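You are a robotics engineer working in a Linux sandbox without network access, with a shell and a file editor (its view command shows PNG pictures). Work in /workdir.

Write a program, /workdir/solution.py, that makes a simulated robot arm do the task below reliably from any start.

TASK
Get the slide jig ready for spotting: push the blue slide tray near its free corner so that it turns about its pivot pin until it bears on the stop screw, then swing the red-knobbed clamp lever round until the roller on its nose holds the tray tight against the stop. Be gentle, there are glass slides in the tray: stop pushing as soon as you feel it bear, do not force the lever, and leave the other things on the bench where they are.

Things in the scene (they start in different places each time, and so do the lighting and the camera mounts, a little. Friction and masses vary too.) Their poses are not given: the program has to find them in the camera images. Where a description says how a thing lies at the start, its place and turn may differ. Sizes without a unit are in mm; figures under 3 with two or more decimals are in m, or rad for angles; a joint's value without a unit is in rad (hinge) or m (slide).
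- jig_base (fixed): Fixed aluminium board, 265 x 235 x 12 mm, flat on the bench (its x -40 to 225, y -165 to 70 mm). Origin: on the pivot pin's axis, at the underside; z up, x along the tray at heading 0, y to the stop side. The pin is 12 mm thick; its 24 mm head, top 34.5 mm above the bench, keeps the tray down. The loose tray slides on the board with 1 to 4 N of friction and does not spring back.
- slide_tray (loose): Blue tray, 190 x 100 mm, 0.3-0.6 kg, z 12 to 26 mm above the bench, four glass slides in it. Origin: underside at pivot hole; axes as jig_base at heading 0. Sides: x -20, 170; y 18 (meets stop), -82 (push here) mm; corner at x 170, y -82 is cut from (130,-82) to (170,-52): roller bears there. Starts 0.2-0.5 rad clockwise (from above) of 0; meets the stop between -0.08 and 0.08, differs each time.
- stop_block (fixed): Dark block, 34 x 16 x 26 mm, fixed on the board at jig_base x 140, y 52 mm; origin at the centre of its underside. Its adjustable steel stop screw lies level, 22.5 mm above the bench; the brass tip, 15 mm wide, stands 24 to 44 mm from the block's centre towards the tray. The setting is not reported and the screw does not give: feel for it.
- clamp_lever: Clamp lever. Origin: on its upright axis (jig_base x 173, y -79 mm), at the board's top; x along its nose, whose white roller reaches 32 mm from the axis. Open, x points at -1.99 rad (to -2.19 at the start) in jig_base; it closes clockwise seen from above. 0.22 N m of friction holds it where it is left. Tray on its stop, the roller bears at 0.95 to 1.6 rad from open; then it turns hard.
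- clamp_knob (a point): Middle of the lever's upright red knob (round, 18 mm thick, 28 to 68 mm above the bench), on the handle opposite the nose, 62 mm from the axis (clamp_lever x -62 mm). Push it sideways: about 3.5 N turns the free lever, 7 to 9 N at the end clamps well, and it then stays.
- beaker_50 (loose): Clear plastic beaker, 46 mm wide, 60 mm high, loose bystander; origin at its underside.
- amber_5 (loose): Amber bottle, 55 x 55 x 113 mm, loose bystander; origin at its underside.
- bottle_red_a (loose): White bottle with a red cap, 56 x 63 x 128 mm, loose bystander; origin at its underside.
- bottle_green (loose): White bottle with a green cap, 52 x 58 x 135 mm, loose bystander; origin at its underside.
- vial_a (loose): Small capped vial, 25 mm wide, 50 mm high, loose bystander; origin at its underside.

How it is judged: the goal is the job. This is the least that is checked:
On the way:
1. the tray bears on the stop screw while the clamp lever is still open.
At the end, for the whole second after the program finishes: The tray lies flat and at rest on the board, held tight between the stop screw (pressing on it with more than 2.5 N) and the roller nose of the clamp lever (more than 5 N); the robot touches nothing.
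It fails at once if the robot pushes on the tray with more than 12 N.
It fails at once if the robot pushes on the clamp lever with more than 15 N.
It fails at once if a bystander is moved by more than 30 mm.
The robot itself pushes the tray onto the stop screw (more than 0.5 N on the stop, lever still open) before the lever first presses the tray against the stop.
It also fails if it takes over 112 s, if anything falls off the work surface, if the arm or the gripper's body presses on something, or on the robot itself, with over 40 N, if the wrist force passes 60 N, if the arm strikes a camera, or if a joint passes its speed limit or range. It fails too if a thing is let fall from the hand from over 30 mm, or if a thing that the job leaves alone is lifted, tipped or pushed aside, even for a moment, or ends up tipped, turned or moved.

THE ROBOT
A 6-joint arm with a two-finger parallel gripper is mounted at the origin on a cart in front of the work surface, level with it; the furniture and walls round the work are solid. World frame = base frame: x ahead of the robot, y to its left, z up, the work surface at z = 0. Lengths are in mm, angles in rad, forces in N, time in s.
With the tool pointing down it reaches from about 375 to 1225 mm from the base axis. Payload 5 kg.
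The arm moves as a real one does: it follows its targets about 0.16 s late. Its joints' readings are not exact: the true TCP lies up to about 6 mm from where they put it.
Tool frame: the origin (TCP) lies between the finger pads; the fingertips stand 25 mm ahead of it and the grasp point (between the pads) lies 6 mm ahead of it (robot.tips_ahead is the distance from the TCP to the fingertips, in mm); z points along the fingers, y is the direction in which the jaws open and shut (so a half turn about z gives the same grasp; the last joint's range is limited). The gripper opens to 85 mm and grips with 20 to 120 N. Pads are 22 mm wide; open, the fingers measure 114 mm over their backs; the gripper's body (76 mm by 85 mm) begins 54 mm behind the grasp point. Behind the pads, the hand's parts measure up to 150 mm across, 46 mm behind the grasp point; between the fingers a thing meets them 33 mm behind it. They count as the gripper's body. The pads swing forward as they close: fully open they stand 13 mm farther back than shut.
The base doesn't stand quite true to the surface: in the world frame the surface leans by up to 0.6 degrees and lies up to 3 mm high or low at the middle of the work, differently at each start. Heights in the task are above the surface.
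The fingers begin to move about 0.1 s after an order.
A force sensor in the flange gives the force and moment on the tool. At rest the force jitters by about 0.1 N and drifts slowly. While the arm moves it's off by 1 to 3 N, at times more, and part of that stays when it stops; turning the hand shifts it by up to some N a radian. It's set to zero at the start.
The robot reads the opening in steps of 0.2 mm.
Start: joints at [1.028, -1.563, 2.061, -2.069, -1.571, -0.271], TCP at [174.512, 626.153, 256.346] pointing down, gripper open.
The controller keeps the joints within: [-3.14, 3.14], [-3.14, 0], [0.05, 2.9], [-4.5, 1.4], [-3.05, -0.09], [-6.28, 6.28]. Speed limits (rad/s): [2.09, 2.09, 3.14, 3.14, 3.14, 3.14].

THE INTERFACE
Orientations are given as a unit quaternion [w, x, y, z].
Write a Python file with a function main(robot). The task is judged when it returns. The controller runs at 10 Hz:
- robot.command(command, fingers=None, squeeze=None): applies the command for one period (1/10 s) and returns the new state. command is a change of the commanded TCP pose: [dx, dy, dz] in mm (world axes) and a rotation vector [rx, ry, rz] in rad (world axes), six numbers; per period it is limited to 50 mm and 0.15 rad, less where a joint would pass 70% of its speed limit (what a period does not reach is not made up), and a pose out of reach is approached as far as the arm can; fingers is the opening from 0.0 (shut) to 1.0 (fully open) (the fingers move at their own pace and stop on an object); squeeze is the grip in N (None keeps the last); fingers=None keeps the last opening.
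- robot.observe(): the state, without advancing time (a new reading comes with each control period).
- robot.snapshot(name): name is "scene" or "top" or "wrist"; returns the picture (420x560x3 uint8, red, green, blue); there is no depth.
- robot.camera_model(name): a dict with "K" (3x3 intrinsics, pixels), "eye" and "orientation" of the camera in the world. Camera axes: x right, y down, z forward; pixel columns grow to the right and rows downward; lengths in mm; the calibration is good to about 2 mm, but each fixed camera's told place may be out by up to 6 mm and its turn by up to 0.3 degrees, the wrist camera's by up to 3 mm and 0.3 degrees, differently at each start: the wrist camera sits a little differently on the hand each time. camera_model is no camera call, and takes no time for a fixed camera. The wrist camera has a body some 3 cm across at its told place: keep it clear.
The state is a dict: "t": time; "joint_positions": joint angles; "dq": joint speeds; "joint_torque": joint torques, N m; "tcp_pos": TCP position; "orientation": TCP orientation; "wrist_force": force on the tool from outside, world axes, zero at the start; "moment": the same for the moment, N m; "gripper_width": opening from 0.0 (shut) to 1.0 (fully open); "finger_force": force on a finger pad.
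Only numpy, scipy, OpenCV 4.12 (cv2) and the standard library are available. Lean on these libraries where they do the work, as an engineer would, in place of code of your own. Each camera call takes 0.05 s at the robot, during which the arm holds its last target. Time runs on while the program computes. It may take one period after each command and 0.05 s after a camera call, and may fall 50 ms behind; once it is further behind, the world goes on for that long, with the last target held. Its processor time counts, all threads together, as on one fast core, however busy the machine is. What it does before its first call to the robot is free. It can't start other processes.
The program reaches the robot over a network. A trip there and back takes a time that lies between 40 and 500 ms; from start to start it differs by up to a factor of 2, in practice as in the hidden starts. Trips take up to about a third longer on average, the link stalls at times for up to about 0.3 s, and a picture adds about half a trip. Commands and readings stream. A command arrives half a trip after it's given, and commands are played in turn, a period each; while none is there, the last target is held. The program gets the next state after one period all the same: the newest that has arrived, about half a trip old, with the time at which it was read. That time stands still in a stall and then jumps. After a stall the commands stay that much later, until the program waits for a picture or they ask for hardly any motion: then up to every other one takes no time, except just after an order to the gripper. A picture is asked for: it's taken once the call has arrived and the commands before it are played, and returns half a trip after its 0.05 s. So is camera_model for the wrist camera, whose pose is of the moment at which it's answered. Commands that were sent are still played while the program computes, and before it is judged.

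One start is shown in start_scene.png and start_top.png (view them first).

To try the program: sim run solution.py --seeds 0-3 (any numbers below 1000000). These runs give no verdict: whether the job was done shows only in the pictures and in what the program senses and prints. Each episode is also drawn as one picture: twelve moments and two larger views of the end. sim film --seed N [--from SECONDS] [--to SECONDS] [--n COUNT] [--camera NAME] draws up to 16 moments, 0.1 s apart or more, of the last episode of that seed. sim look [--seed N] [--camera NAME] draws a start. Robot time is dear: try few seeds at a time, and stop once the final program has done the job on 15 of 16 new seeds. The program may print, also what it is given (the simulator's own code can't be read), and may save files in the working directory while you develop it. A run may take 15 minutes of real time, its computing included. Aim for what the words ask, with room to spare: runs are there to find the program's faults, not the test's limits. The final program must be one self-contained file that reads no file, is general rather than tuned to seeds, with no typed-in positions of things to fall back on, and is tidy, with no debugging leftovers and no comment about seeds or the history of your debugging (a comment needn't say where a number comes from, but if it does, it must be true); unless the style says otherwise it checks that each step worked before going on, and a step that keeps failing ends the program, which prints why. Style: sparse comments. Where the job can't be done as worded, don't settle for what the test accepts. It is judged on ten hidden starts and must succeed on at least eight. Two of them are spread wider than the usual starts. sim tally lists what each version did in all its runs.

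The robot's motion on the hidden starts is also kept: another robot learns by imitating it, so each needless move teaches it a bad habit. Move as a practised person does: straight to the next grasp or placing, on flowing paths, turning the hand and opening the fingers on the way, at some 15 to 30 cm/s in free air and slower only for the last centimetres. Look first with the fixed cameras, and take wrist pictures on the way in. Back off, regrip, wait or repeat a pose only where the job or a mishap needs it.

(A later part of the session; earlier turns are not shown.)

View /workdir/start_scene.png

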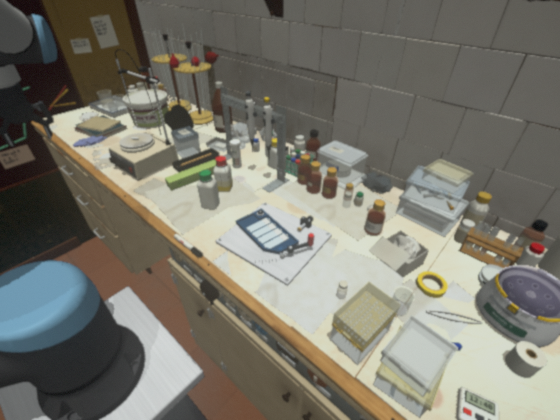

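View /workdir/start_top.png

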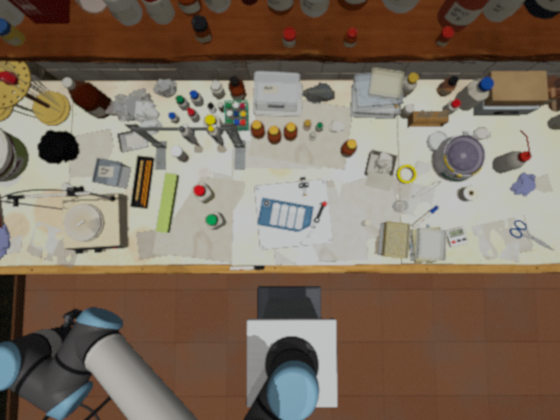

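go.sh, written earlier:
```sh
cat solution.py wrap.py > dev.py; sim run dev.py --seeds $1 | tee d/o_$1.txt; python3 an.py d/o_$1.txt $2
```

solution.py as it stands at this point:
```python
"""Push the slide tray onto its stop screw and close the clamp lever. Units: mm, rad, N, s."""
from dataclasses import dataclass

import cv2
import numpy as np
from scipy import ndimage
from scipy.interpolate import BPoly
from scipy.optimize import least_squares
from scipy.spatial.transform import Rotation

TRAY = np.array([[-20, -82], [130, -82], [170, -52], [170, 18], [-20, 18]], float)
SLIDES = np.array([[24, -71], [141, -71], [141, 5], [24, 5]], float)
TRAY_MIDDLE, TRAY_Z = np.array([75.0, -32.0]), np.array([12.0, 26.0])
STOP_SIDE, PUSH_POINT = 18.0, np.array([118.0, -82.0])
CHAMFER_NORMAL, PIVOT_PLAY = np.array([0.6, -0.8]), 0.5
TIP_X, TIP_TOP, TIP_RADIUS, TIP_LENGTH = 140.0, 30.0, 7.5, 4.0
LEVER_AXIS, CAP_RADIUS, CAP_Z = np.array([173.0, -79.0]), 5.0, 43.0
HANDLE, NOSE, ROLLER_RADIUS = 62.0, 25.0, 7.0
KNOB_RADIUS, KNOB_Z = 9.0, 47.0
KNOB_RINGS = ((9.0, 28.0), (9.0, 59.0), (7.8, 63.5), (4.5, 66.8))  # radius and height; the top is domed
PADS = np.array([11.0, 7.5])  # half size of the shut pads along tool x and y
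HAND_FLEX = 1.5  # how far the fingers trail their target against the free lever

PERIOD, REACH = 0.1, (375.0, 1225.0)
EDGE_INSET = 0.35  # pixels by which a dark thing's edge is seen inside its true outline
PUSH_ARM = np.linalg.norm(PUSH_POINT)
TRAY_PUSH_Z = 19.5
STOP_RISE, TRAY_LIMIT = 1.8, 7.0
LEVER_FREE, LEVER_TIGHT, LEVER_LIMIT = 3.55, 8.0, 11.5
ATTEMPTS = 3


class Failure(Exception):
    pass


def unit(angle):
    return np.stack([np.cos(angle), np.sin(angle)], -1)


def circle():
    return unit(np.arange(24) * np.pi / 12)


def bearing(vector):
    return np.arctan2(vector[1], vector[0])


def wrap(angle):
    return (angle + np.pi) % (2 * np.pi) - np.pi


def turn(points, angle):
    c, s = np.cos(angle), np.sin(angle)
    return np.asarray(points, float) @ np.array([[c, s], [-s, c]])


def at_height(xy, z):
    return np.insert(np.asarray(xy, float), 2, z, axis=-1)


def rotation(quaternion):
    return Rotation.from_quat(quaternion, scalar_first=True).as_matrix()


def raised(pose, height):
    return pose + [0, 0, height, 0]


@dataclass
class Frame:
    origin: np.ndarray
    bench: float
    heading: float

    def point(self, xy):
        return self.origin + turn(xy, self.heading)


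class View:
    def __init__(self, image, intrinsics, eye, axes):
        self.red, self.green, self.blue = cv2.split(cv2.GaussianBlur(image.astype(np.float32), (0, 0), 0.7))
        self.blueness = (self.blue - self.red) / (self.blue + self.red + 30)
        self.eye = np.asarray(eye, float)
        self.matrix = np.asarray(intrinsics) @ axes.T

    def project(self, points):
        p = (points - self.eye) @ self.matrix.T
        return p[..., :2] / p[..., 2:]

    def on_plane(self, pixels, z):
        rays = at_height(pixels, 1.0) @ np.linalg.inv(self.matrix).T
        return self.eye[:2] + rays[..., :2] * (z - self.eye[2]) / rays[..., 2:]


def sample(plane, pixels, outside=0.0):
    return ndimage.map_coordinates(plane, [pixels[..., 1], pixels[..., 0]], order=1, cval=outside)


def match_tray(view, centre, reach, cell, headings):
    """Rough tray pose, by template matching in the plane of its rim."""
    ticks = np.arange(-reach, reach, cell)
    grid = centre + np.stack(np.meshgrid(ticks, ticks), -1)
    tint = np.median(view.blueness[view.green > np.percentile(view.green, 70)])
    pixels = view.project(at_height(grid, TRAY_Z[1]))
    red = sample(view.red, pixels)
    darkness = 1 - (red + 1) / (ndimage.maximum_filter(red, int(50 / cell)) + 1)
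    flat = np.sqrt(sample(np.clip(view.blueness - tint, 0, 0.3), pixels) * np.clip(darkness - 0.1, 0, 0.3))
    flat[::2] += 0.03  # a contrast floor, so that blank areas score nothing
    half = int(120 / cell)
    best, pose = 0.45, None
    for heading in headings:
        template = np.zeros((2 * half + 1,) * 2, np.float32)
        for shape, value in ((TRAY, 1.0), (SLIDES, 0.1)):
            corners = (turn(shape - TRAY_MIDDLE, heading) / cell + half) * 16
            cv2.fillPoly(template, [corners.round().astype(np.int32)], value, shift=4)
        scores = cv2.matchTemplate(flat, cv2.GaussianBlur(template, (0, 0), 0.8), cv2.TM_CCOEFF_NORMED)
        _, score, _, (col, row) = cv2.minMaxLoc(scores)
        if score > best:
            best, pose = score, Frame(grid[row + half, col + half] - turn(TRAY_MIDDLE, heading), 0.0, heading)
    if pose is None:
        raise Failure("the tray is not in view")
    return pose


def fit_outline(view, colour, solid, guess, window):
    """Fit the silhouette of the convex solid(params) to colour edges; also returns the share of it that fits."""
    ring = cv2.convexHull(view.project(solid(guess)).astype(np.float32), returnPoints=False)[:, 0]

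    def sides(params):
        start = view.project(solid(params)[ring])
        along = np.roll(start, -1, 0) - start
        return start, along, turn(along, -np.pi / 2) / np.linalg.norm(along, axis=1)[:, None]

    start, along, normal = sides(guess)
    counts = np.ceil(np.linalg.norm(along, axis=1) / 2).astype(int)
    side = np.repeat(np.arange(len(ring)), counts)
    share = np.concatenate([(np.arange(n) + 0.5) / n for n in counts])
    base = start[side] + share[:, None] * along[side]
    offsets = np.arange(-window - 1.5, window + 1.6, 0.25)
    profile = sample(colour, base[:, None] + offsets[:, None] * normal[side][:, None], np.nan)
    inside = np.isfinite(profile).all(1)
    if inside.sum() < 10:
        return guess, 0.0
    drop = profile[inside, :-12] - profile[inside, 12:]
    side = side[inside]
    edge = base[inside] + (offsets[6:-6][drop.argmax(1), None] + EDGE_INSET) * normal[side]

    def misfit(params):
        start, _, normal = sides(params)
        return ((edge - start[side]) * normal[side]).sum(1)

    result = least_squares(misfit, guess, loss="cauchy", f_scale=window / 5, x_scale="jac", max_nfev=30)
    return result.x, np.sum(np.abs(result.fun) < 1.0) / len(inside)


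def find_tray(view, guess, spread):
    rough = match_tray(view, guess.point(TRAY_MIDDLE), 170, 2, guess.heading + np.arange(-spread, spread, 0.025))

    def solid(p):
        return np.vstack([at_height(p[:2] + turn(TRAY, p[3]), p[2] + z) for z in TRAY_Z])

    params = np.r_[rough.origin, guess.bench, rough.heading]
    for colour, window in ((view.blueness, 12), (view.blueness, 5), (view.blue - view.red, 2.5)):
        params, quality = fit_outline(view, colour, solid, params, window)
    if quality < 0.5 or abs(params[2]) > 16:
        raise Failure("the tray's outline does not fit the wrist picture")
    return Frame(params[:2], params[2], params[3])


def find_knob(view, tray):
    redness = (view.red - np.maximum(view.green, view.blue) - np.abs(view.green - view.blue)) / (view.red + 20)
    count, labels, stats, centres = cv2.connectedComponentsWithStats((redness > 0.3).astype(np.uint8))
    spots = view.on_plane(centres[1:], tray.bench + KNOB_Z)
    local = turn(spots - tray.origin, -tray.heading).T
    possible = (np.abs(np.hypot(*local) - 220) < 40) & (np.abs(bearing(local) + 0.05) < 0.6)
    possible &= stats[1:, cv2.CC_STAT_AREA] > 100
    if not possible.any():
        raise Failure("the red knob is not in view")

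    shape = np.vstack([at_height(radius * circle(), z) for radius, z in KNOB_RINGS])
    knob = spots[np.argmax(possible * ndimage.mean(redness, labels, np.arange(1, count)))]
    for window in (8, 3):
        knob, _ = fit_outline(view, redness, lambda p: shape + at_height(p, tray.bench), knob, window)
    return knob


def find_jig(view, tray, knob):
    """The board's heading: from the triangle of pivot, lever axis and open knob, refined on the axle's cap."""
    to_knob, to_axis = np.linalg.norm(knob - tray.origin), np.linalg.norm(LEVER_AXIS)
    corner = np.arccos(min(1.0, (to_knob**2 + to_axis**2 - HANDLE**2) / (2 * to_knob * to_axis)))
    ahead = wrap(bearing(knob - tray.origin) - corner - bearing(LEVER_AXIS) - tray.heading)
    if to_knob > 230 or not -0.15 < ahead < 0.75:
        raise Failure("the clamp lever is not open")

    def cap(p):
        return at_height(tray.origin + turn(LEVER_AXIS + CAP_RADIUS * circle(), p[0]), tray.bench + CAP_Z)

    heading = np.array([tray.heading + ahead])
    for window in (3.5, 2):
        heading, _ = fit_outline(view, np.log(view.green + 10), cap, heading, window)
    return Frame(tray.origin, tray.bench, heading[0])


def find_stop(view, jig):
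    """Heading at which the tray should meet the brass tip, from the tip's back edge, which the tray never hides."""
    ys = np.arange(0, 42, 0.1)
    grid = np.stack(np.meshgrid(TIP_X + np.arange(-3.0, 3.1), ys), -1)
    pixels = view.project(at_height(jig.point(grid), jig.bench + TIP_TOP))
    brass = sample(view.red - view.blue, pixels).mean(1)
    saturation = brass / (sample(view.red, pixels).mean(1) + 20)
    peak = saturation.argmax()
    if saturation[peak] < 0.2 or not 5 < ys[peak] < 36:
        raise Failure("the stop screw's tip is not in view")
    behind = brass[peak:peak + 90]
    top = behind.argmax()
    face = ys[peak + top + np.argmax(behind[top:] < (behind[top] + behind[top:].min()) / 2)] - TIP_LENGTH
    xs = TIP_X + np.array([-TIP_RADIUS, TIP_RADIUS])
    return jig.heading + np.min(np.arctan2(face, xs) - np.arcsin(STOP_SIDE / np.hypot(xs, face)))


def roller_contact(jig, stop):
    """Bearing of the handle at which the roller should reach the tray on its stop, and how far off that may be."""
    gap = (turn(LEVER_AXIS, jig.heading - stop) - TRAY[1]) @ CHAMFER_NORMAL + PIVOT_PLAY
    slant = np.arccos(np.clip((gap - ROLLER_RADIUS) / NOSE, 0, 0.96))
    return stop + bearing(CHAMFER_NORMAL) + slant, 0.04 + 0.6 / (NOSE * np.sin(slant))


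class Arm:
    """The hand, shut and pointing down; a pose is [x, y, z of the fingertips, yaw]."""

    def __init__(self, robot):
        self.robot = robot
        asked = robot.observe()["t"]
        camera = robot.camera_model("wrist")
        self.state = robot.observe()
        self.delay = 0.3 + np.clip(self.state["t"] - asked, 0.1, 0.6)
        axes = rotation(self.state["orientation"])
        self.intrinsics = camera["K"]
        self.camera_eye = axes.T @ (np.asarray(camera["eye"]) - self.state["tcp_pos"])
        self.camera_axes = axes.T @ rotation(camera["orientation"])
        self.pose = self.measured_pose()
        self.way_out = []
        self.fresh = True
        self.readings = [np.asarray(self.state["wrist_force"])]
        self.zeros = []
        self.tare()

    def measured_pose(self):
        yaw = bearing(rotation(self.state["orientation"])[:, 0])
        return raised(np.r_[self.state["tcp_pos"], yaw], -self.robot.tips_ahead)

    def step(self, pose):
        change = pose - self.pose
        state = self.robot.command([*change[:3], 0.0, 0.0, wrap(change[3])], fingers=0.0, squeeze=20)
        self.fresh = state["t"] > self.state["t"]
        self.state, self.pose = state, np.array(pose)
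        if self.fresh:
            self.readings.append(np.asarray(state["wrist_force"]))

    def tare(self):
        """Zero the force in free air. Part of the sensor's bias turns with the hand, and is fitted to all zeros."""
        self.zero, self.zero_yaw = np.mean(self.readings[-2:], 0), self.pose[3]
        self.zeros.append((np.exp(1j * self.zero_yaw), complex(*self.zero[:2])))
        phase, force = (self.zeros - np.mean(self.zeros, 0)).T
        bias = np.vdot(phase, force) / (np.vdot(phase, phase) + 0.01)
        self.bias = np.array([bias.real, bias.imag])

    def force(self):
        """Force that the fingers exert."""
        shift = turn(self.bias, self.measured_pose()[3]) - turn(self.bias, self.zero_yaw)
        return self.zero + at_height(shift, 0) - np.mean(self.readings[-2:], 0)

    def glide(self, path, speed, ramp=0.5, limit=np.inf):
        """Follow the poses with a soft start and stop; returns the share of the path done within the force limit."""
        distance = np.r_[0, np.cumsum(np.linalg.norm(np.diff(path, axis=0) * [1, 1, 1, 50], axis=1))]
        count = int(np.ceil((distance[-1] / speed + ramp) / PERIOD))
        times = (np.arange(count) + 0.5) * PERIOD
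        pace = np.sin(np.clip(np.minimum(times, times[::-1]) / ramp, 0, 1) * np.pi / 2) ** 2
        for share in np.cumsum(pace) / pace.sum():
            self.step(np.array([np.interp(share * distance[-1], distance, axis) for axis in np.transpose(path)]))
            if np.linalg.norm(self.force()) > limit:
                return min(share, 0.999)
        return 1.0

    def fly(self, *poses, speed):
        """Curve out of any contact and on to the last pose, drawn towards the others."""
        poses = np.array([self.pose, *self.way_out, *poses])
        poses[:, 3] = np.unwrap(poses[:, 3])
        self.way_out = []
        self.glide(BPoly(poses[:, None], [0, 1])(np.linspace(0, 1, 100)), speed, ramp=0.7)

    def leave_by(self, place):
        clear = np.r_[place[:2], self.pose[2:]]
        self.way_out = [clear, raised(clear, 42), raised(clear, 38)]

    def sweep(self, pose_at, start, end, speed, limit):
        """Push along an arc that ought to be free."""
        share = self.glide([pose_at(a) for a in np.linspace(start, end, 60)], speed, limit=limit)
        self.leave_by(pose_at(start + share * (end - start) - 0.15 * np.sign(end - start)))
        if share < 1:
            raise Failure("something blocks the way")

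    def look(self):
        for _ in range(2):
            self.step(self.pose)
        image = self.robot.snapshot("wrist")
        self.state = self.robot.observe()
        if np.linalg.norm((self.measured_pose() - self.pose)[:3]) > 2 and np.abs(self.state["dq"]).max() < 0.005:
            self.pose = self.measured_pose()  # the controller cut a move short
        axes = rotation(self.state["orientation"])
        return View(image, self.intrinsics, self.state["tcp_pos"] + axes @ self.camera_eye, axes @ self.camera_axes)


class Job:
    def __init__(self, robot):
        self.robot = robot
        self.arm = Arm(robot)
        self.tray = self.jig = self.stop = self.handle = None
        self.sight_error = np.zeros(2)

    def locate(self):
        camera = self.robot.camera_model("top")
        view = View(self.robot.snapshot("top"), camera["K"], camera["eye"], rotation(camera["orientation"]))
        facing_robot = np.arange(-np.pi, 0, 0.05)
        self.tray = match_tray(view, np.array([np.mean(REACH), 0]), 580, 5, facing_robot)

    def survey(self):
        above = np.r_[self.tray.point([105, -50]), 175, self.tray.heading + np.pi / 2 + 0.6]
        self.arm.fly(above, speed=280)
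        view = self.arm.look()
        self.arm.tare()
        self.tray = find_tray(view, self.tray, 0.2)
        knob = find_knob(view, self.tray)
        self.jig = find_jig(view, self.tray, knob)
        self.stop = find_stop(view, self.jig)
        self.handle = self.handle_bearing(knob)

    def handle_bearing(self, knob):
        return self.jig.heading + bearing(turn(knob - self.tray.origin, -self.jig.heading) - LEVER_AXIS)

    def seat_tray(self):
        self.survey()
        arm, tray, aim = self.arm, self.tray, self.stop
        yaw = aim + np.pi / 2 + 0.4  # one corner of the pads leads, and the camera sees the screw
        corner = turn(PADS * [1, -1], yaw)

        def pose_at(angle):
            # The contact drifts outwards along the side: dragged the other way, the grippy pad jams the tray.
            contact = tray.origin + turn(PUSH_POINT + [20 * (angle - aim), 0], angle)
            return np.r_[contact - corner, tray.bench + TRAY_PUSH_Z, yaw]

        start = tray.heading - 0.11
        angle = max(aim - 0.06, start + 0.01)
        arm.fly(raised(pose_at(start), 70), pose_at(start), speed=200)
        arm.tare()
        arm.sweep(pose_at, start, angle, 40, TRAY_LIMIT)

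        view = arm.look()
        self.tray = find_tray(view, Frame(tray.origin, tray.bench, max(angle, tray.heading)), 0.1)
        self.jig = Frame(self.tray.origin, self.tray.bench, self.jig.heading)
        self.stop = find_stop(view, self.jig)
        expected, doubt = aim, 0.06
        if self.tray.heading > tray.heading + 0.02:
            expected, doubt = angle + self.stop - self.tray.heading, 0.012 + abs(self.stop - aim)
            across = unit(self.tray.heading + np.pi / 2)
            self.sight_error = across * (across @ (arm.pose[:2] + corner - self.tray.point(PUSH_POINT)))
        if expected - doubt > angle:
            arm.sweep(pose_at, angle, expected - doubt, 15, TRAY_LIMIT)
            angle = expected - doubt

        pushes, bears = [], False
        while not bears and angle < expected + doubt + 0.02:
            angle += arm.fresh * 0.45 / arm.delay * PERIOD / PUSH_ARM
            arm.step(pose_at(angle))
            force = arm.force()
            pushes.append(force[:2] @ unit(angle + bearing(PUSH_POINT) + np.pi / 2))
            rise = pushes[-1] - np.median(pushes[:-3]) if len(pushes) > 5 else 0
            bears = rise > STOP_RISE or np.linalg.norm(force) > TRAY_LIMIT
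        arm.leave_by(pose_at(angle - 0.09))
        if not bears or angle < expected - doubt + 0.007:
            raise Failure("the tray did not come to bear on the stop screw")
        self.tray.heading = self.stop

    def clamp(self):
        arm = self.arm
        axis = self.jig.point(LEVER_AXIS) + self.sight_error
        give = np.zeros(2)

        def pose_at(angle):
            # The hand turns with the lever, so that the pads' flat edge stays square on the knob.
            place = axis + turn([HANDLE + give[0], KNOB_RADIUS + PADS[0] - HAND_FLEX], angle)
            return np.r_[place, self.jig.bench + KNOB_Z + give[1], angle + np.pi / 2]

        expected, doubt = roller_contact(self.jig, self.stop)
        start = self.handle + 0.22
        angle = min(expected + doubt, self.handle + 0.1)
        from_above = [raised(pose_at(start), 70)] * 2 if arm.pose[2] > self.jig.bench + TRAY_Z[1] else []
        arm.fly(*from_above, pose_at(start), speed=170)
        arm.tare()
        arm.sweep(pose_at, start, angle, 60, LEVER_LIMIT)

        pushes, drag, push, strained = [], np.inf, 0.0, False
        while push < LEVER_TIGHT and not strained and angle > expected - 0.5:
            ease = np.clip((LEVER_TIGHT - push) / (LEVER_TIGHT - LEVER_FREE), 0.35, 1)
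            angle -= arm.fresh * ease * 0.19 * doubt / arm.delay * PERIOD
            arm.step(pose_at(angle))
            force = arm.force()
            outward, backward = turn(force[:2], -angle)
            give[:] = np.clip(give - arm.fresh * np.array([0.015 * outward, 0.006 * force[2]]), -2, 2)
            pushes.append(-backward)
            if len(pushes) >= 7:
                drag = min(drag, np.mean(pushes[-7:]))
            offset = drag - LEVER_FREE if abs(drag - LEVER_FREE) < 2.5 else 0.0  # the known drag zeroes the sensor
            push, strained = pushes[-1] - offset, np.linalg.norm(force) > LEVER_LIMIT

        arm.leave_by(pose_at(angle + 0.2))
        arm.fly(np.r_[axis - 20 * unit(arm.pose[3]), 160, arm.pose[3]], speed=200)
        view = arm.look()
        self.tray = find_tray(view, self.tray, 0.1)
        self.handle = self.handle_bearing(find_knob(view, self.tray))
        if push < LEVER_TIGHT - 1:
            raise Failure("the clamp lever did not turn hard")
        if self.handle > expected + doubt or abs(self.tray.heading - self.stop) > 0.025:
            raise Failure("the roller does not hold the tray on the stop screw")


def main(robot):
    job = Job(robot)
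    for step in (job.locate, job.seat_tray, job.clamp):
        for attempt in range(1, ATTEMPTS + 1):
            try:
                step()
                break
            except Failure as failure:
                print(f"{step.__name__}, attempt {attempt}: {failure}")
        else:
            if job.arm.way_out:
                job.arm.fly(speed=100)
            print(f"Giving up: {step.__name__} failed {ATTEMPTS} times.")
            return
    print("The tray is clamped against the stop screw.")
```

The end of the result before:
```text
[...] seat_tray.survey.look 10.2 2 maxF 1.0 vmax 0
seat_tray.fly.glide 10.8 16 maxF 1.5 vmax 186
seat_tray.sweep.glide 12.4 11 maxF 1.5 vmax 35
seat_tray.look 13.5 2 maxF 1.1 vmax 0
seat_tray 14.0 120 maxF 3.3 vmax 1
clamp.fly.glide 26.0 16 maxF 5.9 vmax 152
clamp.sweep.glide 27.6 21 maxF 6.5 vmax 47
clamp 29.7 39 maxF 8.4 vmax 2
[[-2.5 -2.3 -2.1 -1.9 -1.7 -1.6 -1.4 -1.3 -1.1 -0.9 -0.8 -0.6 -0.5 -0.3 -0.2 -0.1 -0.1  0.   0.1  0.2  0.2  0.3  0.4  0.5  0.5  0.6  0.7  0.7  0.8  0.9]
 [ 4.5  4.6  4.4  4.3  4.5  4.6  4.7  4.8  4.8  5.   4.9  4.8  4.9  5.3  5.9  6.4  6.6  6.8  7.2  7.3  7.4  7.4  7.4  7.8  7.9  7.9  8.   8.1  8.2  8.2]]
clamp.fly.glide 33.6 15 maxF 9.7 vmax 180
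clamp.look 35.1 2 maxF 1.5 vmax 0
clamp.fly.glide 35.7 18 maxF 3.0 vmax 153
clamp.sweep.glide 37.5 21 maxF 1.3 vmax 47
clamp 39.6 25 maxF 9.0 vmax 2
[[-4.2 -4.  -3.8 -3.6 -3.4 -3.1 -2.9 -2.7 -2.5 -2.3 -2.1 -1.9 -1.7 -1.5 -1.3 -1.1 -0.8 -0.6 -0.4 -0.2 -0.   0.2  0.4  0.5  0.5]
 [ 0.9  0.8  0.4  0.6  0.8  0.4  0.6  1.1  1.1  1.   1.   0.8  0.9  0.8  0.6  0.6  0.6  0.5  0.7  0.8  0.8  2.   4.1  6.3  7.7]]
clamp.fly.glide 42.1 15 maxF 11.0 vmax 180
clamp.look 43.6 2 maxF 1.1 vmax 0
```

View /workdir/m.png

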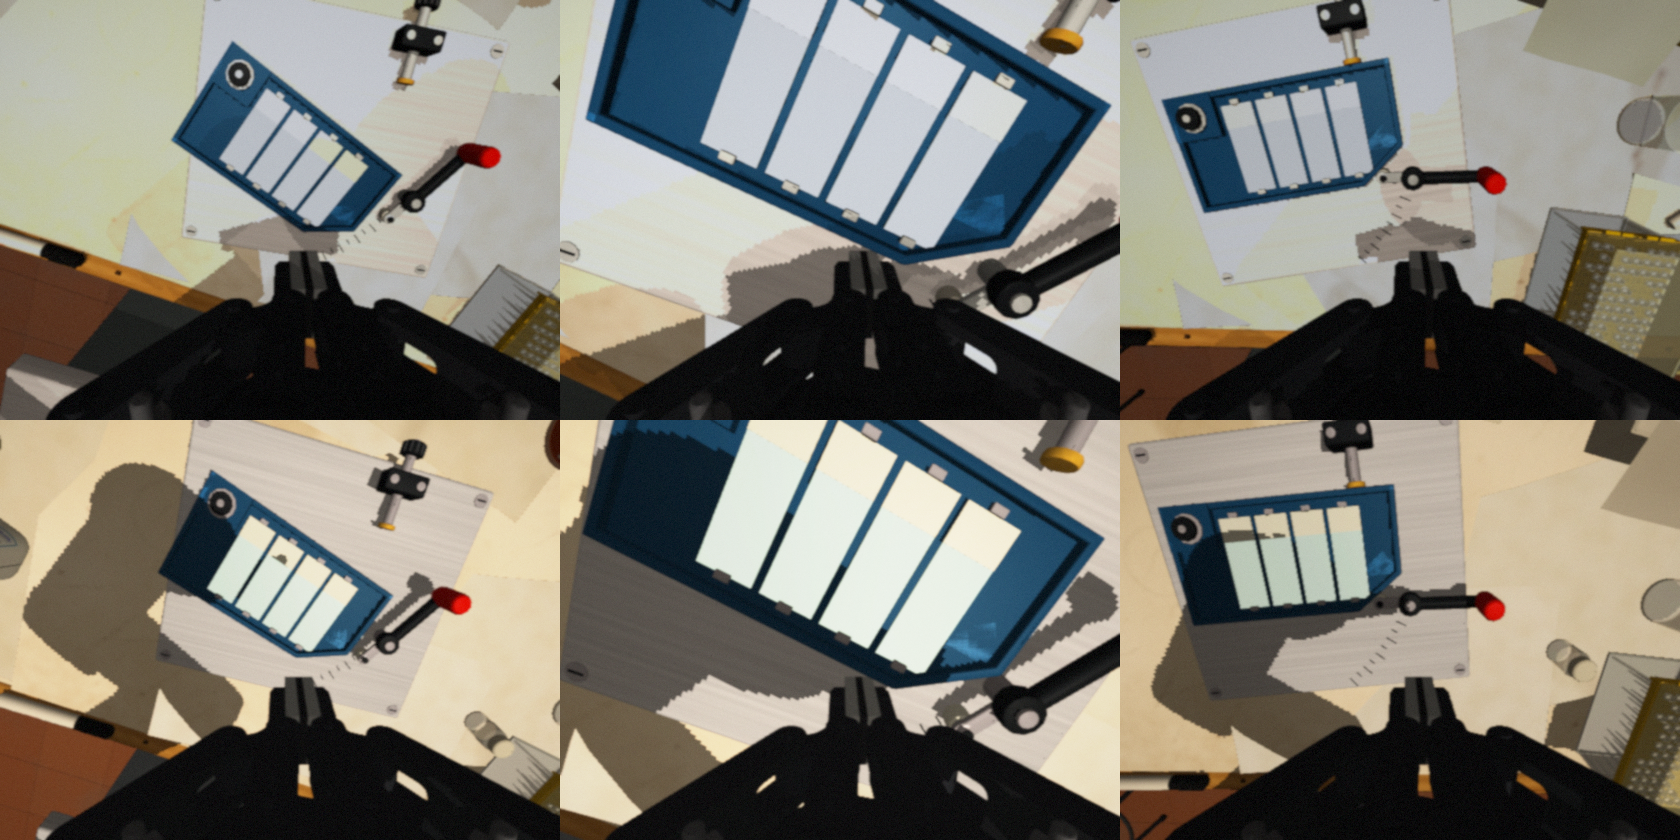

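```bash
cd /workdir; python3 - <<'E'
s=open('solution.py').read()
def rep(a,b):
    global s
    assert s.count(a)==1,a
    s=s.replace(a,b)
rep("tray.heading + 0.02:","tray.heading + 0.012:")
rep("0.04 + 0.6 / (NOSE","0.05 + 0.6 / (NOSE")
rep("0.19 * doubt","0.17 * doubt")
rep("        self.tray.heading = self.stop\n","        self.tray.heading = self.stop\n        print(f\"The tray bears on the stop screw at {self.stop - self.jig.heading:.3f} rad.\")\n")
rep('''hold the tray on the stop screw")\n''','''hold the tray on the stop screw")\n        print(f"The lever turned hard at {push:.1f} N and holds the tray against the stop screw.")\n''')
rep('''    print("The tray is clamped against the stop screw.")\n''','')
rep("        view = arm.look()\n        self.tray = find_tray(view, Frame(","        # The arm is too stiff to meet the screw at speed: see how much gap is left, then feel the last of it.\n        view = arm.look()\n        self.tray = find_tray(view, Frame(")
open('solution.py','w').write(s)
E
awk 'length>120{print FILENAME": "FNR}' solution.py; sed -n '1,32p;215,500p' solution.py; sim run solution.py --seeds 1000-1003
```

```text
"""Push the slide tray onto its stop screw and close the clamp lever. Units: mm, rad, N, s."""
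from dataclasses import dataclass

import cv2
import numpy as np
from scipy import ndimage
from scipy.interpolate import BPoly
from scipy.optimize import least_squares
from scipy.spatial.transform import Rotation

TRAY = np.array([[-20, -82], [130, -82], [170, -52], [170, 18], [-20, 18]], float)
SLIDES = np.array([[24, -71], [141, -71], [141, 5], [24, 5]], float)
TRAY_MIDDLE, TRAY_Z = np.array([75.0, -32.0]), np.array([12.0, 26.0])
STOP_SIDE, PUSH_POINT = 18.0, np.array([118.0, -82.0])
CHAMFER_NORMAL, PIVOT_PLAY = np.array([0.6, -0.8]), 0.5
TIP_X, TIP_TOP, TIP_RADIUS, TIP_LENGTH = 140.0, 30.0, 7.5, 4.0
LEVER_AXIS, CAP_RADIUS, CAP_Z = np.array([173.0, -79.0]), 5.0, 43.0
HANDLE, NOSE, ROLLER_RADIUS = 62.0, 25.0, 7.0
KNOB_RADIUS, KNOB_Z = 9.0, 47.0
KNOB_RINGS = ((9.0, 28.0), (9.0, 59.0), (7.8, 63.5), (4.5, 66.8))  # radius and height; the top is domed
PADS = np.array([11.0, 7.5])  # half size of the shut pads along tool x and y
HAND_FLEX = 1.5  # how far the fingers trail their target against the free lever

PERIOD, REACH = 0.1, (375.0, 1225.0)
EDGE_INSET = 0.35  # pixels by which a dark thing's edge is seen inside its true outline
PUSH_ARM = np.linalg.norm(PUSH_POINT)
TRAY_PUSH_Z = 19.5
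STOP_RISE, TRAY_LIMIT = 1.8, 7.0
LEVER_FREE, LEVER_TIGHT, LEVER_LIMIT = 3.55, 8.0, 11.5
ATTEMPTS = 3


    behind = brass[peak:peak + 90]
    top = behind.argmax()
    face = ys[peak + top + np.argmax(behind[top:] < (behind[top] + behind[top:].min()) / 2)] - TIP_LENGTH
    xs = TIP_X + np.array([-TIP_RADIUS, TIP_RADIUS])
    return jig.heading + np.min(np.arctan2(face, xs) - np.arcsin(STOP_SIDE / np.hypot(xs, face)))


def roller_contact(jig, stop):
    """Bearing of the handle at which the roller should reach the tray on its stop, and how far off that may be."""
    gap = (turn(LEVER_AXIS, jig.heading - stop) - TRAY[1]) @ CHAMFER_NORMAL + PIVOT_PLAY
    slant = np.arccos(np.clip((gap - ROLLER_RADIUS) / NOSE, 0, 0.96))
    return stop + bearing(CHAMFER_NORMAL) + slant, 0.05 + 0.6 / (NOSE * np.sin(slant))


class Arm:
    """The hand, shut and pointing down; a pose is [x, y, z of the fingertips, yaw]."""

    def __init__(self, robot):
        self.robot = robot
        asked = robot.observe()["t"]
        camera = robot.camera_model("wrist")
        self.state = robot.observe()
        self.delay = 0.3 + np.clip(self.state["t"] - asked, 0.1, 0.6)
        axes = rotation(self.state["orientation"])
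        self.intrinsics = camera["K"]
        self.camera_eye = axes.T @ (np.asarray(camera["eye"]) - self.state["tcp_pos"])
        self.camera_axes = axes.T @ rotation(camera["orientation"])
        self.pose = self.measured_pose()
        self.way_out = []
        self.fresh = True
        self.readings = [np.asarray(self.state["wrist_force"])]
        self.zeros = []
        self.tare()

    def measured_pose(self):
        yaw = bearing(rotation(self.state["orientation"])[:, 0])
        return raised(np.r_[self.state["tcp_pos"], yaw], -self.robot.tips_ahead)

    def step(self, pose):
        change = pose - self.pose
        state = self.robot.command([*change[:3], 0.0, 0.0, wrap(change[3])], fingers=0.0, squeeze=20)
        self.fresh = state["t"] > self.state["t"]
        self.state, self.pose = state, np.array(pose)
        if self.fresh:
            self.readings.append(np.asarray(state["wrist_force"]))

    def tare(self):
        """Zero the force in free air. Part of the sensor's bias turns with the hand, and is fitted to all zeros."""
        self.zero, self.zero_yaw = np.mean(self.readings[-2:], 0), self.pose[3]
        self.zeros.append((np.exp(1j * self.zero_yaw), complex(*self.zero[:2])))
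        phase, force = (self.zeros - np.mean(self.zeros, 0)).T
        bias = np.vdot(phase, force) / (np.vdot(phase, phase) + 0.01)
        self.bias = np.array([bias.real, bias.imag])

    def force(self):
        """Force that the fingers exert."""
        shift = turn(self.bias, self.measured_pose()[3]) - turn(self.bias, self.zero_yaw)
        return self.zero + at_height(shift, 0) - np.mean(self.readings[-2:], 0)

    def glide(self, path, speed, ramp=0.5, limit=np.inf):
        """Follow the poses with a soft start and stop; returns the share of the path done within the force limit."""
        distance = np.r_[0, np.cumsum(np.linalg.norm(np.diff(path, axis=0) * [1, 1, 1, 50], axis=1))]
        count = int(np.ceil((distance[-1] / speed + ramp) / PERIOD))
        times = (np.arange(count) + 0.5) * PERIOD
        pace = np.sin(np.clip(np.minimum(times, times[::-1]) / ramp, 0, 1) * np.pi / 2) ** 2
        for share in np.cumsum(pace) / pace.sum():
            self.step(np.array([np.interp(share * distance[-1], distance, axis) for axis in np.transpose(path)]))
            if np.linalg.norm(self.force()) > limit:
                return min(share, 0.999)
        return 1.0

    def fly(self, *poses, speed):
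        """Curve out of any contact and on to the last pose, drawn towards the others."""
        poses = np.array([self.pose, *self.way_out, *poses])
        poses[:, 3] = np.unwrap(poses[:, 3])
        self.way_out = []
        self.glide(BPoly(poses[:, None], [0, 1])(np.linspace(0, 1, 100)), speed, ramp=0.7)

    def leave_by(self, place):
        clear = np.r_[place[:2], self.pose[2:]]
        self.way_out = [clear, raised(clear, 42), raised(clear, 38)]

    def sweep(self, pose_at, start, end, speed, limit):
        """Push along an arc that ought to be free."""
        share = self.glide([pose_at(a) for a in np.linspace(start, end, 60)], speed, limit=limit)
        self.leave_by(pose_at(start + share * (end - start) - 0.15 * np.sign(end - start)))
        if share < 1:
            raise Failure("something blocks the way")

    def look(self):
        for _ in range(2):
            self.step(self.pose)
        image = self.robot.snapshot("wrist")
        self.state = self.robot.observe()
        if np.linalg.norm((self.measured_pose() - self.pose)[:3]) > 2 and np.abs(self.state["dq"]).max() < 0.005:
            self.pose = self.measured_pose()  # the controller cut a move short
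        axes = rotation(self.state["orientation"])
        return View(image, self.intrinsics, self.state["tcp_pos"] + axes @ self.camera_eye, axes @ self.camera_axes)


class Job:
    def __init__(self, robot):
        self.robot = robot
        self.arm = Arm(robot)
        self.tray = self.jig = self.stop = self.handle = None
        self.sight_error = np.zeros(2)

    def locate(self):
        camera = self.robot.camera_model("top")
        view = View(self.robot.snapshot("top"), camera["K"], camera["eye"], rotation(camera["orientation"]))
        facing_robot = np.arange(-np.pi, 0, 0.05)
        self.tray = match_tray(view, np.array([np.mean(REACH), 0]), 580, 5, facing_robot)

    def survey(self):
        above = np.r_[self.tray.point([105, -50]), 175, self.tray.heading + np.pi / 2 + 0.6]
        self.arm.fly(above, speed=280)
        view = self.arm.look()
        self.arm.tare()
        self.tray = find_tray(view, self.tray, 0.2)
        knob = find_knob(view, self.tray)
        self.jig = find_jig(view, self.tray, knob)
        self.stop = find_stop(view, self.jig)
        self.handle = self.handle_bearing(knob)

    def handle_bearing(self, knob):
        return self.jig.heading + bearing(turn(knob - self.tray.origin, -self.jig.heading) - LEVER_AXIS)

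    def seat_tray(self):
        self.survey()
        arm, tray, aim = self.arm, self.tray, self.stop
        yaw = aim + np.pi / 2 + 0.4  # one corner of the pads leads, and the camera sees the screw
        corner = turn(PADS * [1, -1], yaw)

        def pose_at(angle):
            # The contact drifts outwards along the side: dragged the other way, the grippy pad jams the tray.
            contact = tray.origin + turn(PUSH_POINT + [20 * (angle - aim), 0], angle)
            return np.r_[contact - corner, tray.bench + TRAY_PUSH_Z, yaw]

        start = tray.heading - 0.11
        angle = max(aim - 0.06, start + 0.01)
        arm.fly(raised(pose_at(start), 70), pose_at(start), speed=200)
        arm.tare()
        arm.sweep(pose_at, start, angle, 40, TRAY_LIMIT)

        # The arm is too stiff to meet the screw at speed: see how much gap is left, then feel the last of it.
        view = arm.look()
        self.tray = find_tray(view, Frame(tray.origin, tray.bench, max(angle, tray.heading)), 0.1)
        self.jig = Frame(self.tray.origin, self.tray.bench, self.jig.heading)
        self.stop = find_stop(view, self.jig)
        expected, doubt = aim, 0.06
        if self.tray.heading > tray.heading + 0.012:
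            expected, doubt = angle + self.stop - self.tray.heading, 0.012 + abs(self.stop - aim)
            across = unit(self.tray.heading + np.pi / 2)
            self.sight_error = across * (across @ (arm.pose[:2] + corner - self.tray.point(PUSH_POINT)))
        if expected - doubt > angle:
            arm.sweep(pose_at, angle, expected - doubt, 15, TRAY_LIMIT)
            angle = expected - doubt

        pushes, bears = [], False
        while not bears and angle < expected + doubt + 0.02:
            angle += arm.fresh * 0.45 / arm.delay * PERIOD / PUSH_ARM
            arm.step(pose_at(angle))
            force = arm.force()
            pushes.append(force[:2] @ unit(angle + bearing(PUSH_POINT) + np.pi / 2))
            rise = pushes[-1] - np.median(pushes[:-3]) if len(pushes) > 5 else 0
            bears = rise > STOP_RISE or np.linalg.norm(force) > TRAY_LIMIT
        arm.leave_by(pose_at(angle - 0.09))
        if not bears or angle < expected - doubt + 0.007:
            raise Failure("the tray did not come to bear on the stop screw")
        self.tray.heading = self.stop
        print(f"The tray bears on the stop screw at {self.stop - self.jig.heading:.3f} rad.")

    def clamp(self):
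        arm = self.arm
        axis = self.jig.point(LEVER_AXIS) + self.sight_error
        give = np.zeros(2)

        def pose_at(angle):
            # The hand turns with the lever, so that the pads' flat edge stays square on the knob.
            place = axis + turn([HANDLE + give[0], KNOB_RADIUS + PADS[0] - HAND_FLEX], angle)
            return np.r_[place, self.jig.bench + KNOB_Z + give[1], angle + np.pi / 2]

        expected, doubt = roller_contact(self.jig, self.stop)
        start = self.handle + 0.22
        angle = min(expected + doubt, self.handle + 0.1)
        from_above = [raised(pose_at(start), 70)] * 2 if arm.pose[2] > self.jig.bench + TRAY_Z[1] else []
        arm.fly(*from_above, pose_at(start), speed=170)
        arm.tare()
        arm.sweep(pose_at, start, angle, 60, LEVER_LIMIT)

        pushes, drag, push, strained = [], np.inf, 0.0, False
        while push < LEVER_TIGHT and not strained and angle > expected - 0.5:
            ease = np.clip((LEVER_TIGHT - push) / (LEVER_TIGHT - LEVER_FREE), 0.35, 1)
            angle -= arm.fresh * ease * 0.17 * doubt / arm.delay * PERIOD
            arm.step(pose_at(angle))
            force = arm.force()
            outward, backward = turn(force[:2], -angle)
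            give[:] = np.clip(give - arm.fresh * np.array([0.015 * outward, 0.006 * force[2]]), -2, 2)
            pushes.append(-backward)
            if len(pushes) >= 7:
                drag = min(drag, np.mean(pushes[-7:]))
            offset = drag - LEVER_FREE if abs(drag - LEVER_FREE) < 2.5 else 0.0  # the known drag zeroes the sensor
            push, strained = pushes[-1] - offset, np.linalg.norm(force) > LEVER_LIMIT

        arm.leave_by(pose_at(angle + 0.2))
        arm.fly(np.r_[axis - 20 * unit(arm.pose[3]), 160, arm.pose[3]], speed=200)
        view = arm.look()
        self.tray = find_tray(view, self.tray, 0.1)
        self.handle = self.handle_bearing(find_knob(view, self.tray))
        if push < LEVER_TIGHT - 1:
            raise Failure("the clamp lever did not turn hard")
        if self.handle > expected + doubt or abs(self.tray.heading - self.stop) > 0.025:
            raise Failure("the roller does not hold the tray on the stop screw")
        print(f"The lever turned hard at {push:.1f} N and holds the tray against the stop screw.")


def main(robot):
    job = Job(robot)
    for step in (job.locate, job.seat_tray, job.clamp):
        for attempt in range(1, ATTEMPTS + 1):
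            try:
                step()
                break
            except Failure as failure:
                print(f"{step.__name__}, attempt {attempt}: {failure}")
        else:
            if job.arm.way_out:
                job.arm.fly(speed=100)
            print(f"Giving up: {step.__name__} failed {ATTEMPTS} times.")
            return
seed 1000: ran (24.87 s, 0.05 s of it while the program computed)
  peaks (forces smoothed over 0.04 s; joint_speed as a share of its limit): {'wrist_N': 8.84, 'joint_speed': 0.32}
  printed:
    The tray bears on the stop screw at 0.047 rad.
    The lever turned hard at 8.1 N and holds the tray against the stop screw.
seed 1001: ran (24.48 s)
  peaks (forces smoothed over 0.04 s; joint_speed as a share of its limit): {'wrist_N': 8.07, 'joint_speed': 0.37}
  printed:
    The tray bears on the stop screw at -0.039 rad.
    The lever turned hard at 8.0 N and holds the tray against the stop screw.
seed 1002: ran (24.36 s, 0.1 s of it while the program computed)
  peaks (forces smoothed over 0.04 s; joint_speed as a share of its limit): {'wrist_N': 8.38, 'joint_speed': 0.32}
  printed:
    The tray bears on the stop screw at 0.021 rad.
    The lever turned hard at 8.0 N and holds the tray against the stop screw.
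seed 1003: ran (23.49 s, 0.06 s of it while the program computed)
  peaks (forces smoothed over 0.04 s; joint_speed as a share of its limit): {'wrist_N': 9.03, 'joint_speed': 0.34}
  printed:
    The tray bears on the stop screw at -0.029 rad.
    The lever turned hard at 8.0 N and holds the tray against the stop screw.
seed 1000 drawn, picture: /workdir/pics/film_18_1000.png
seed 1001 drawn, picture: /workdir/pics/film_18_1001.png
seed 1002 drawn, picture: /workdir/pics/film_18_1002.png
seed 1003 drawn, picture: /workdir/pics/film_18_1003.png
4 run
```

```bash
cd /workdir; sim run solution.py --seeds 1004-1009 | grep -v -e drawn -e printed:
```

View /workdir/pics/film_18_1001.png

```text
seed 1004: ran (26.77 s, 0.06 s of it while the program computed)
  peaks (forces smoothed over 0.04 s; joint_speed as a share of its limit): {'wrist_N': 8.41, 'joint_speed': 0.34}
    The tray bears on the stop screw at 0.064 rad.
    The lever turned hard at 8.1 N and holds the tray against the stop screw.
seed 1005: ran (22.82 s, 0.07 s of it while the program computed)
  peaks (forces smoothed over 0.04 s; joint_speed as a share of its limit): {'wrist_N': 8.59, 'joint_speed': 0.38}
    The tray bears on the stop screw at -0.023 rad.
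    The lever turned hard at 8.1 N and holds the tray against the stop screw.
seed 1006: ran (25.47 s, 0.06 s of it while the program computed)
  peaks (forces smoothed over 0.04 s; joint_speed as a share of its limit): {'wrist_N': 9.36, 'joint_speed': 0.34}
    The tray bears on the stop screw at 0.059 rad.
    The lever turned hard at 8.1 N and holds the tray against the stop screw.
seed 1007: ran (23.31 s, 0.11 s of it while the program computed)
  peaks (forces smoothed over 0.04 s; joint_speed as a share of its limit): {'wrist_N': 9.76, 'joint_speed': 0.36}
    The tray bears on the stop screw at -0.043 rad.
    The lever turned hard at 8.1 N and holds the tray against the stop screw.
seed 1008: ran (24.77 s, 0.05 s of it while the program computed)
  peaks (forces smoothed over 0.04 s; joint_speed as a share of its limit): {'wrist_N': 8.58, 'joint_speed': 0.37}
    The tray bears on the stop screw at 0.014 rad.
    The lever turned hard at 8.1 N and holds the tray against the stop screw.
seed 1009: ran (23.77 s, 0.05 s of it while the program computed)
  peaks (forces smoothed over 0.04 s; joint_speed as a share of its limit): {'wrist_N': 8.8, 'joint_speed': 0.41}
    The tray bears on the stop screw at -0.036 rad.
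    The lever turned hard at 8.3 N and holds the tray against the stop screw.
6 run
```

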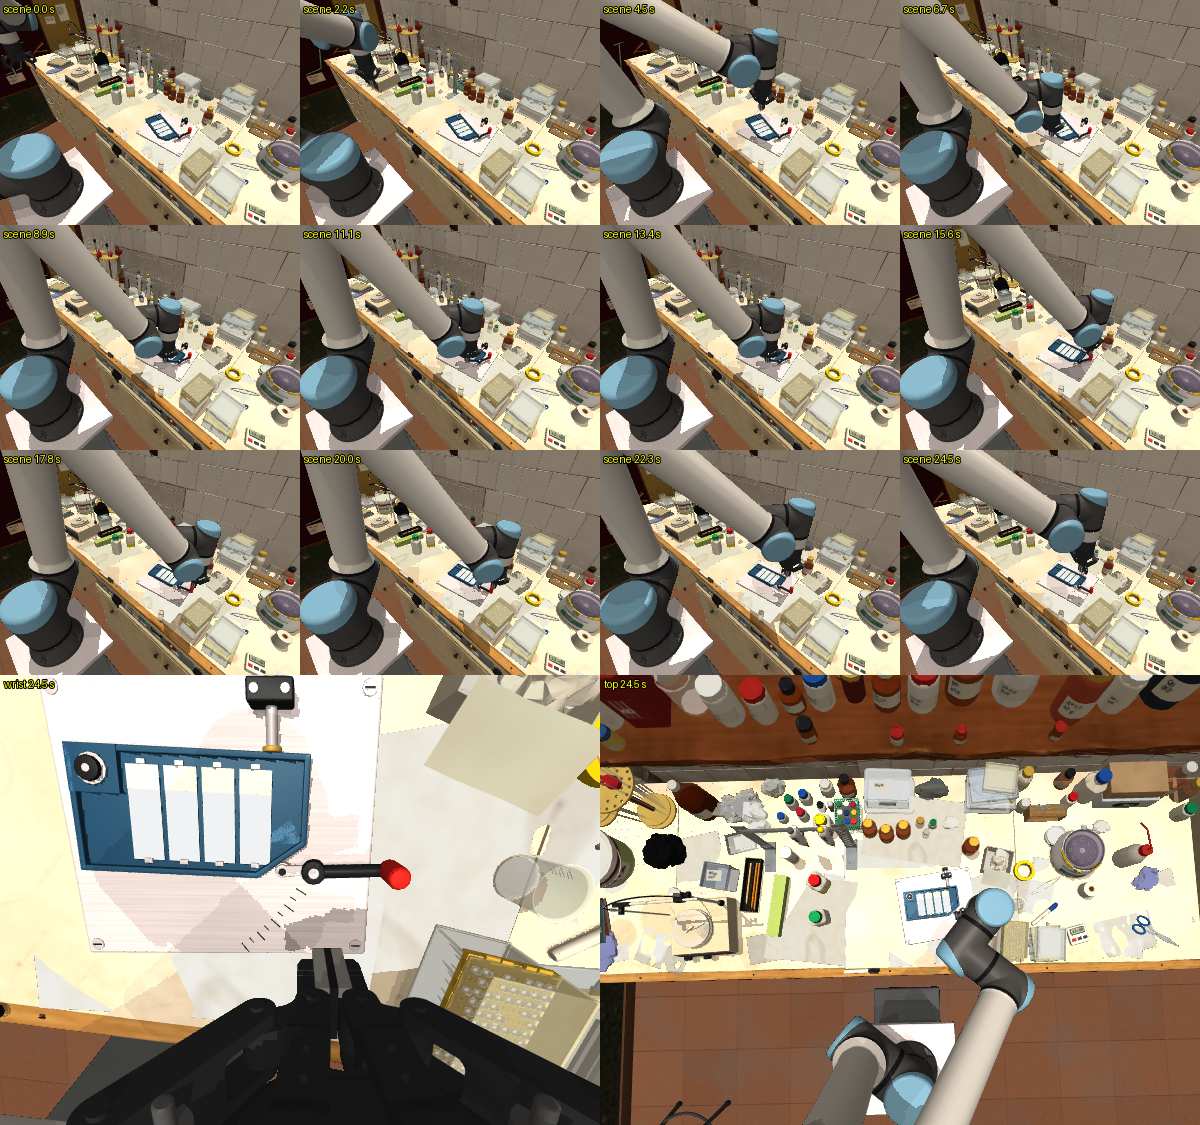

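```bash
cd /workdir; sim run solution.py --seeds 1010-1015 | grep -v -e drawn -e printed:; sim tally; python3 -c "
import cv2,glob,numpy as np
ims=[cv2.resize(cv2.imread(glob.glob(f'pics/film_*_{s}.png')[0])[675:1030,:600],None,fx=.8,fy=.8,interpolation=cv2.INTER_AREA) for s in range(1000,1016)]
cv2.imwrite('m.png',np.vstack([np.hstack(ims[i:i+4]) for i in range(0,16,4)]))"
```

View /workdir/m.png

```text
seed 1010: ran (26.29 s, 0.06 s of it while the program computed)
  peaks (forces smoothed over 0.04 s; joint_speed as a share of its limit): {'wrist_N': 8.56, 'joint_speed': 0.3}
    The tray bears on the stop screw at 0.065 rad.
    The lever turned hard at 8.1 N and holds the tray against the stop screw.
seed 1011: ran (23.11 s, 0.06 s of it while the program computed)
  peaks (forces smoothed over 0.04 s; joint_speed as a share of its limit): {'wrist_N': 8.73, 'joint_speed': 0.35}
    The tray bears on the stop screw at 0.005 rad.
    The lever turned hard at 8.3 N and holds the tray against the stop screw.
seed 1012: ran (23.61 s, 0.05 s of it while the program computed)
  peaks (forces smoothed over 0.04 s; joint_speed as a share of its limit): {'wrist_N': 8.61, 'joint_speed': 0.34}
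    The tray bears on the stop screw at 0.027 rad.
    The lever turned hard at 8.0 N and holds the tray against the stop screw.
seed 1013: ran (23.02 s, 0.06 s of it while the program computed)
  peaks (forces smoothed over 0.04 s; joint_speed as a share of its limit): {'wrist_N': 9.0, 'joint_speed': 0.34}
    The tray bears on the stop screw at -0.070 rad.
    The lever turned hard at 8.0 N and holds the tray against the stop screw.
seed 1014: ran (25.15 s, 0.07 s of it while the program computed)
  peaks (forces smoothed over 0.04 s; joint_speed as a share of its limit): {'wrist_N': 8.92, 'joint_speed': 0.32}
    The tray bears on the stop screw at 0.024 rad.
    The lever turned hard at 8.0 N and holds the tray against the stop screw.
seed 1015: ran (22.98 s, 0.05 s of it while the program computed)
  peaks (forces smoothed over 0.04 s; joint_speed as a share of its limit): {'wrist_N': 8.39, 'joint_speed': 0.36}
    The tray bears on the stop screw at -0.064 rad.
    The lever turned hard at 8.2 N and holds the tray against the stop screw.
6 run
version 1, p0.py: 1 runs, on seeds 0; peak wrist force 0 N, highest fall 0 mm, largest shift of a thing to be left alone 0 mm
version 2, p1.py: 1 runs, on seeds 0; peak wrist force 60 N, highest fall 0 mm, largest shift of a thing to be left alone 0 mm
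version 3, p2.py: 1 runs, on seeds 0; peak wrist force 8 N, highest fall 0 mm, largest shift of a thing to be left alone 0 mm
version 4, p3.py: 1 runs, on seeds 0; peak wrist force 11 N, highest fall 0 mm, largest shift of a thing to be left alone 0 mm
version 5, dev.py: 3 runs, on seeds 1-3; peak wrist force 10 N, highest fall 0 mm, largest shift of a thing to be left alone 0 mm
version 6, dev.py: 4 runs, on seeds 4-7; peak wrist force 9 N, highest fall 0 mm, largest shift of a thing to be left alone 0 mm
version 7, dev.py: 2 runs, on seeds 212,219; peak wrist force 9 N, highest fall 0 mm, largest shift of a thing to be left alone 0 mm
version 8, inj.py: 1 runs, on seeds 10; peak wrist force 10 N, highest fall 0 mm, largest shift of a thing to be left alone 0 mm
version 9, solution.py as it stands: 16 runs, on seeds 1000-1015; peak wrist force 10 N, highest fall 0 mm, largest shift of a thing to be left alone 0 mm
```

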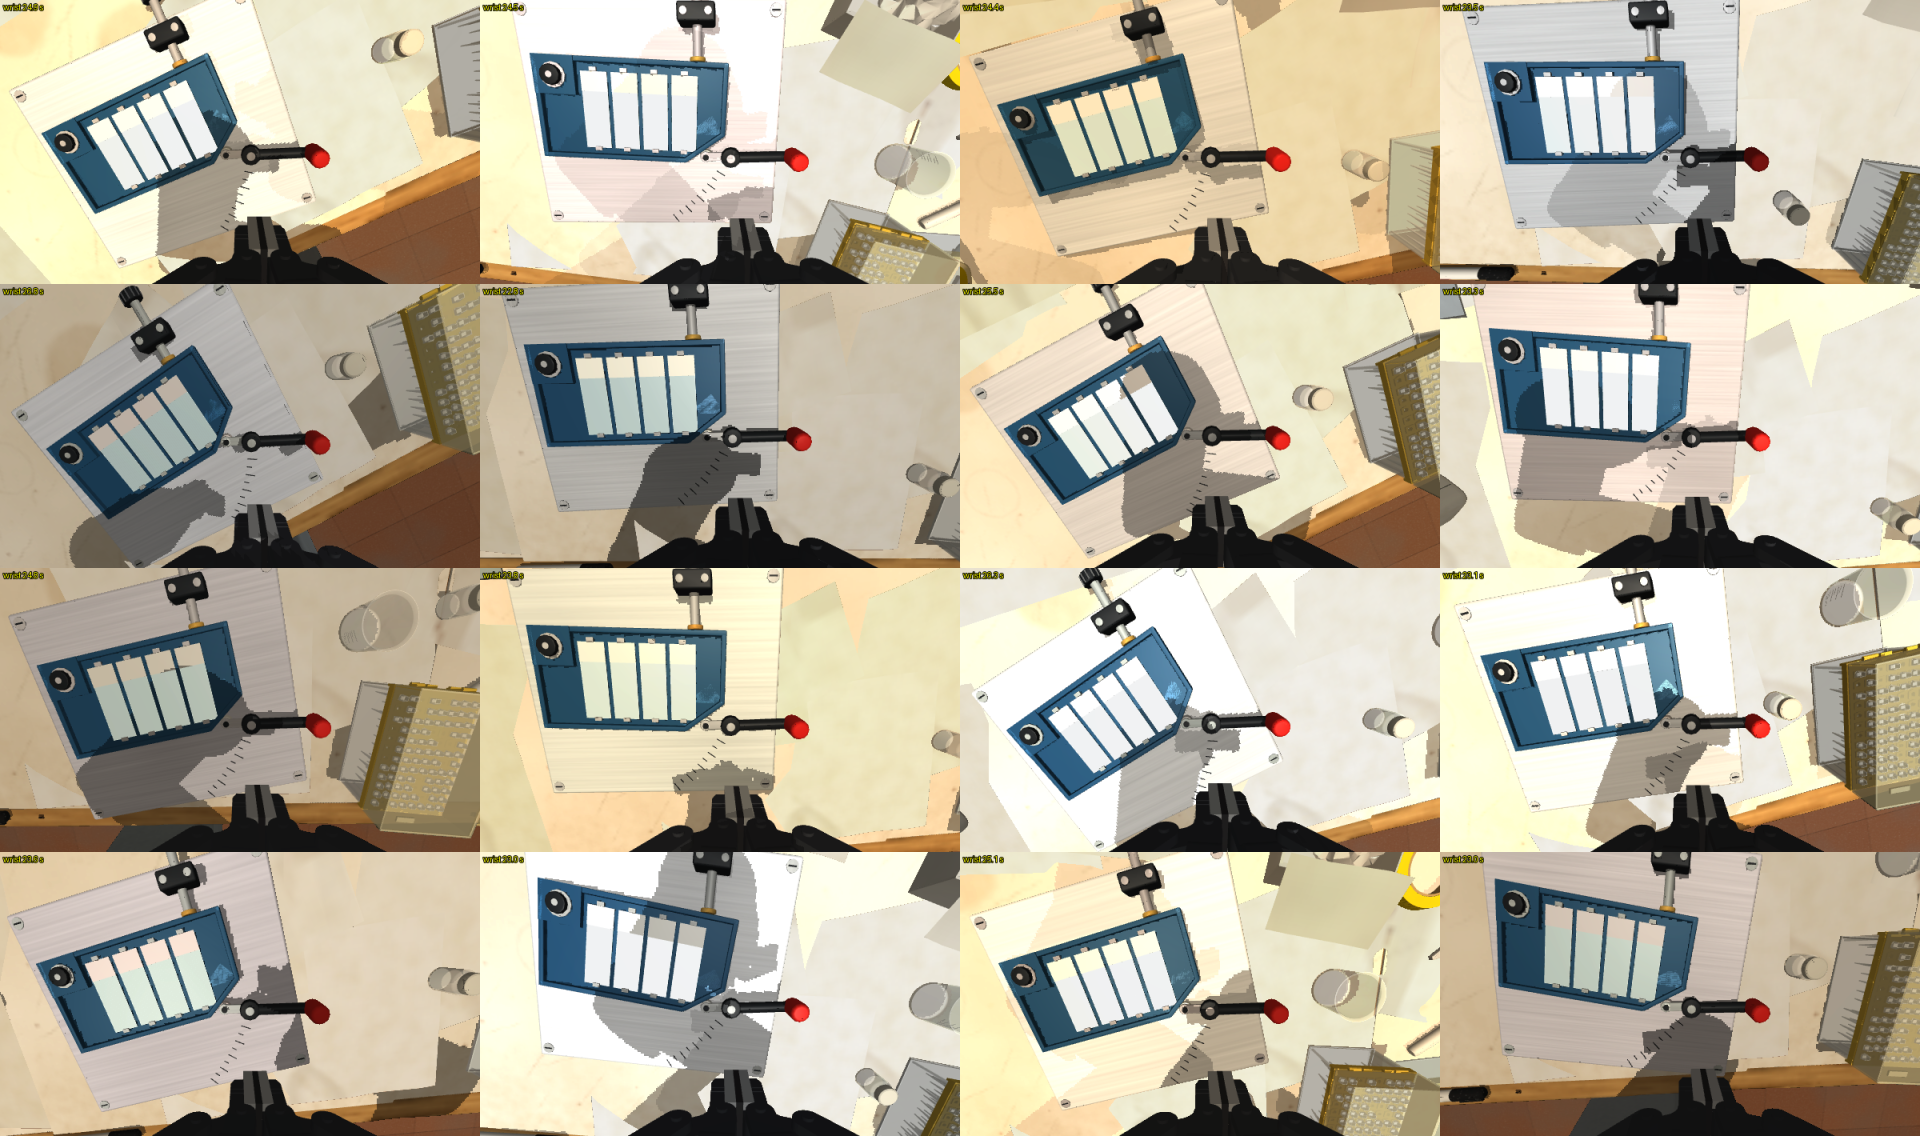

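```bash
cd /workdir; rm -rf d __pycache__ p0.py p1.py p2.py p3.py t.py t2.py t3.py t4.py vis.py show.py off.py an.py wrap.py dev.py inj.py go.sh o.txt m.png m2.png m3.png ma.png; ls
```

```text
pics
solution.py
start_scene.png
start_top.png
```

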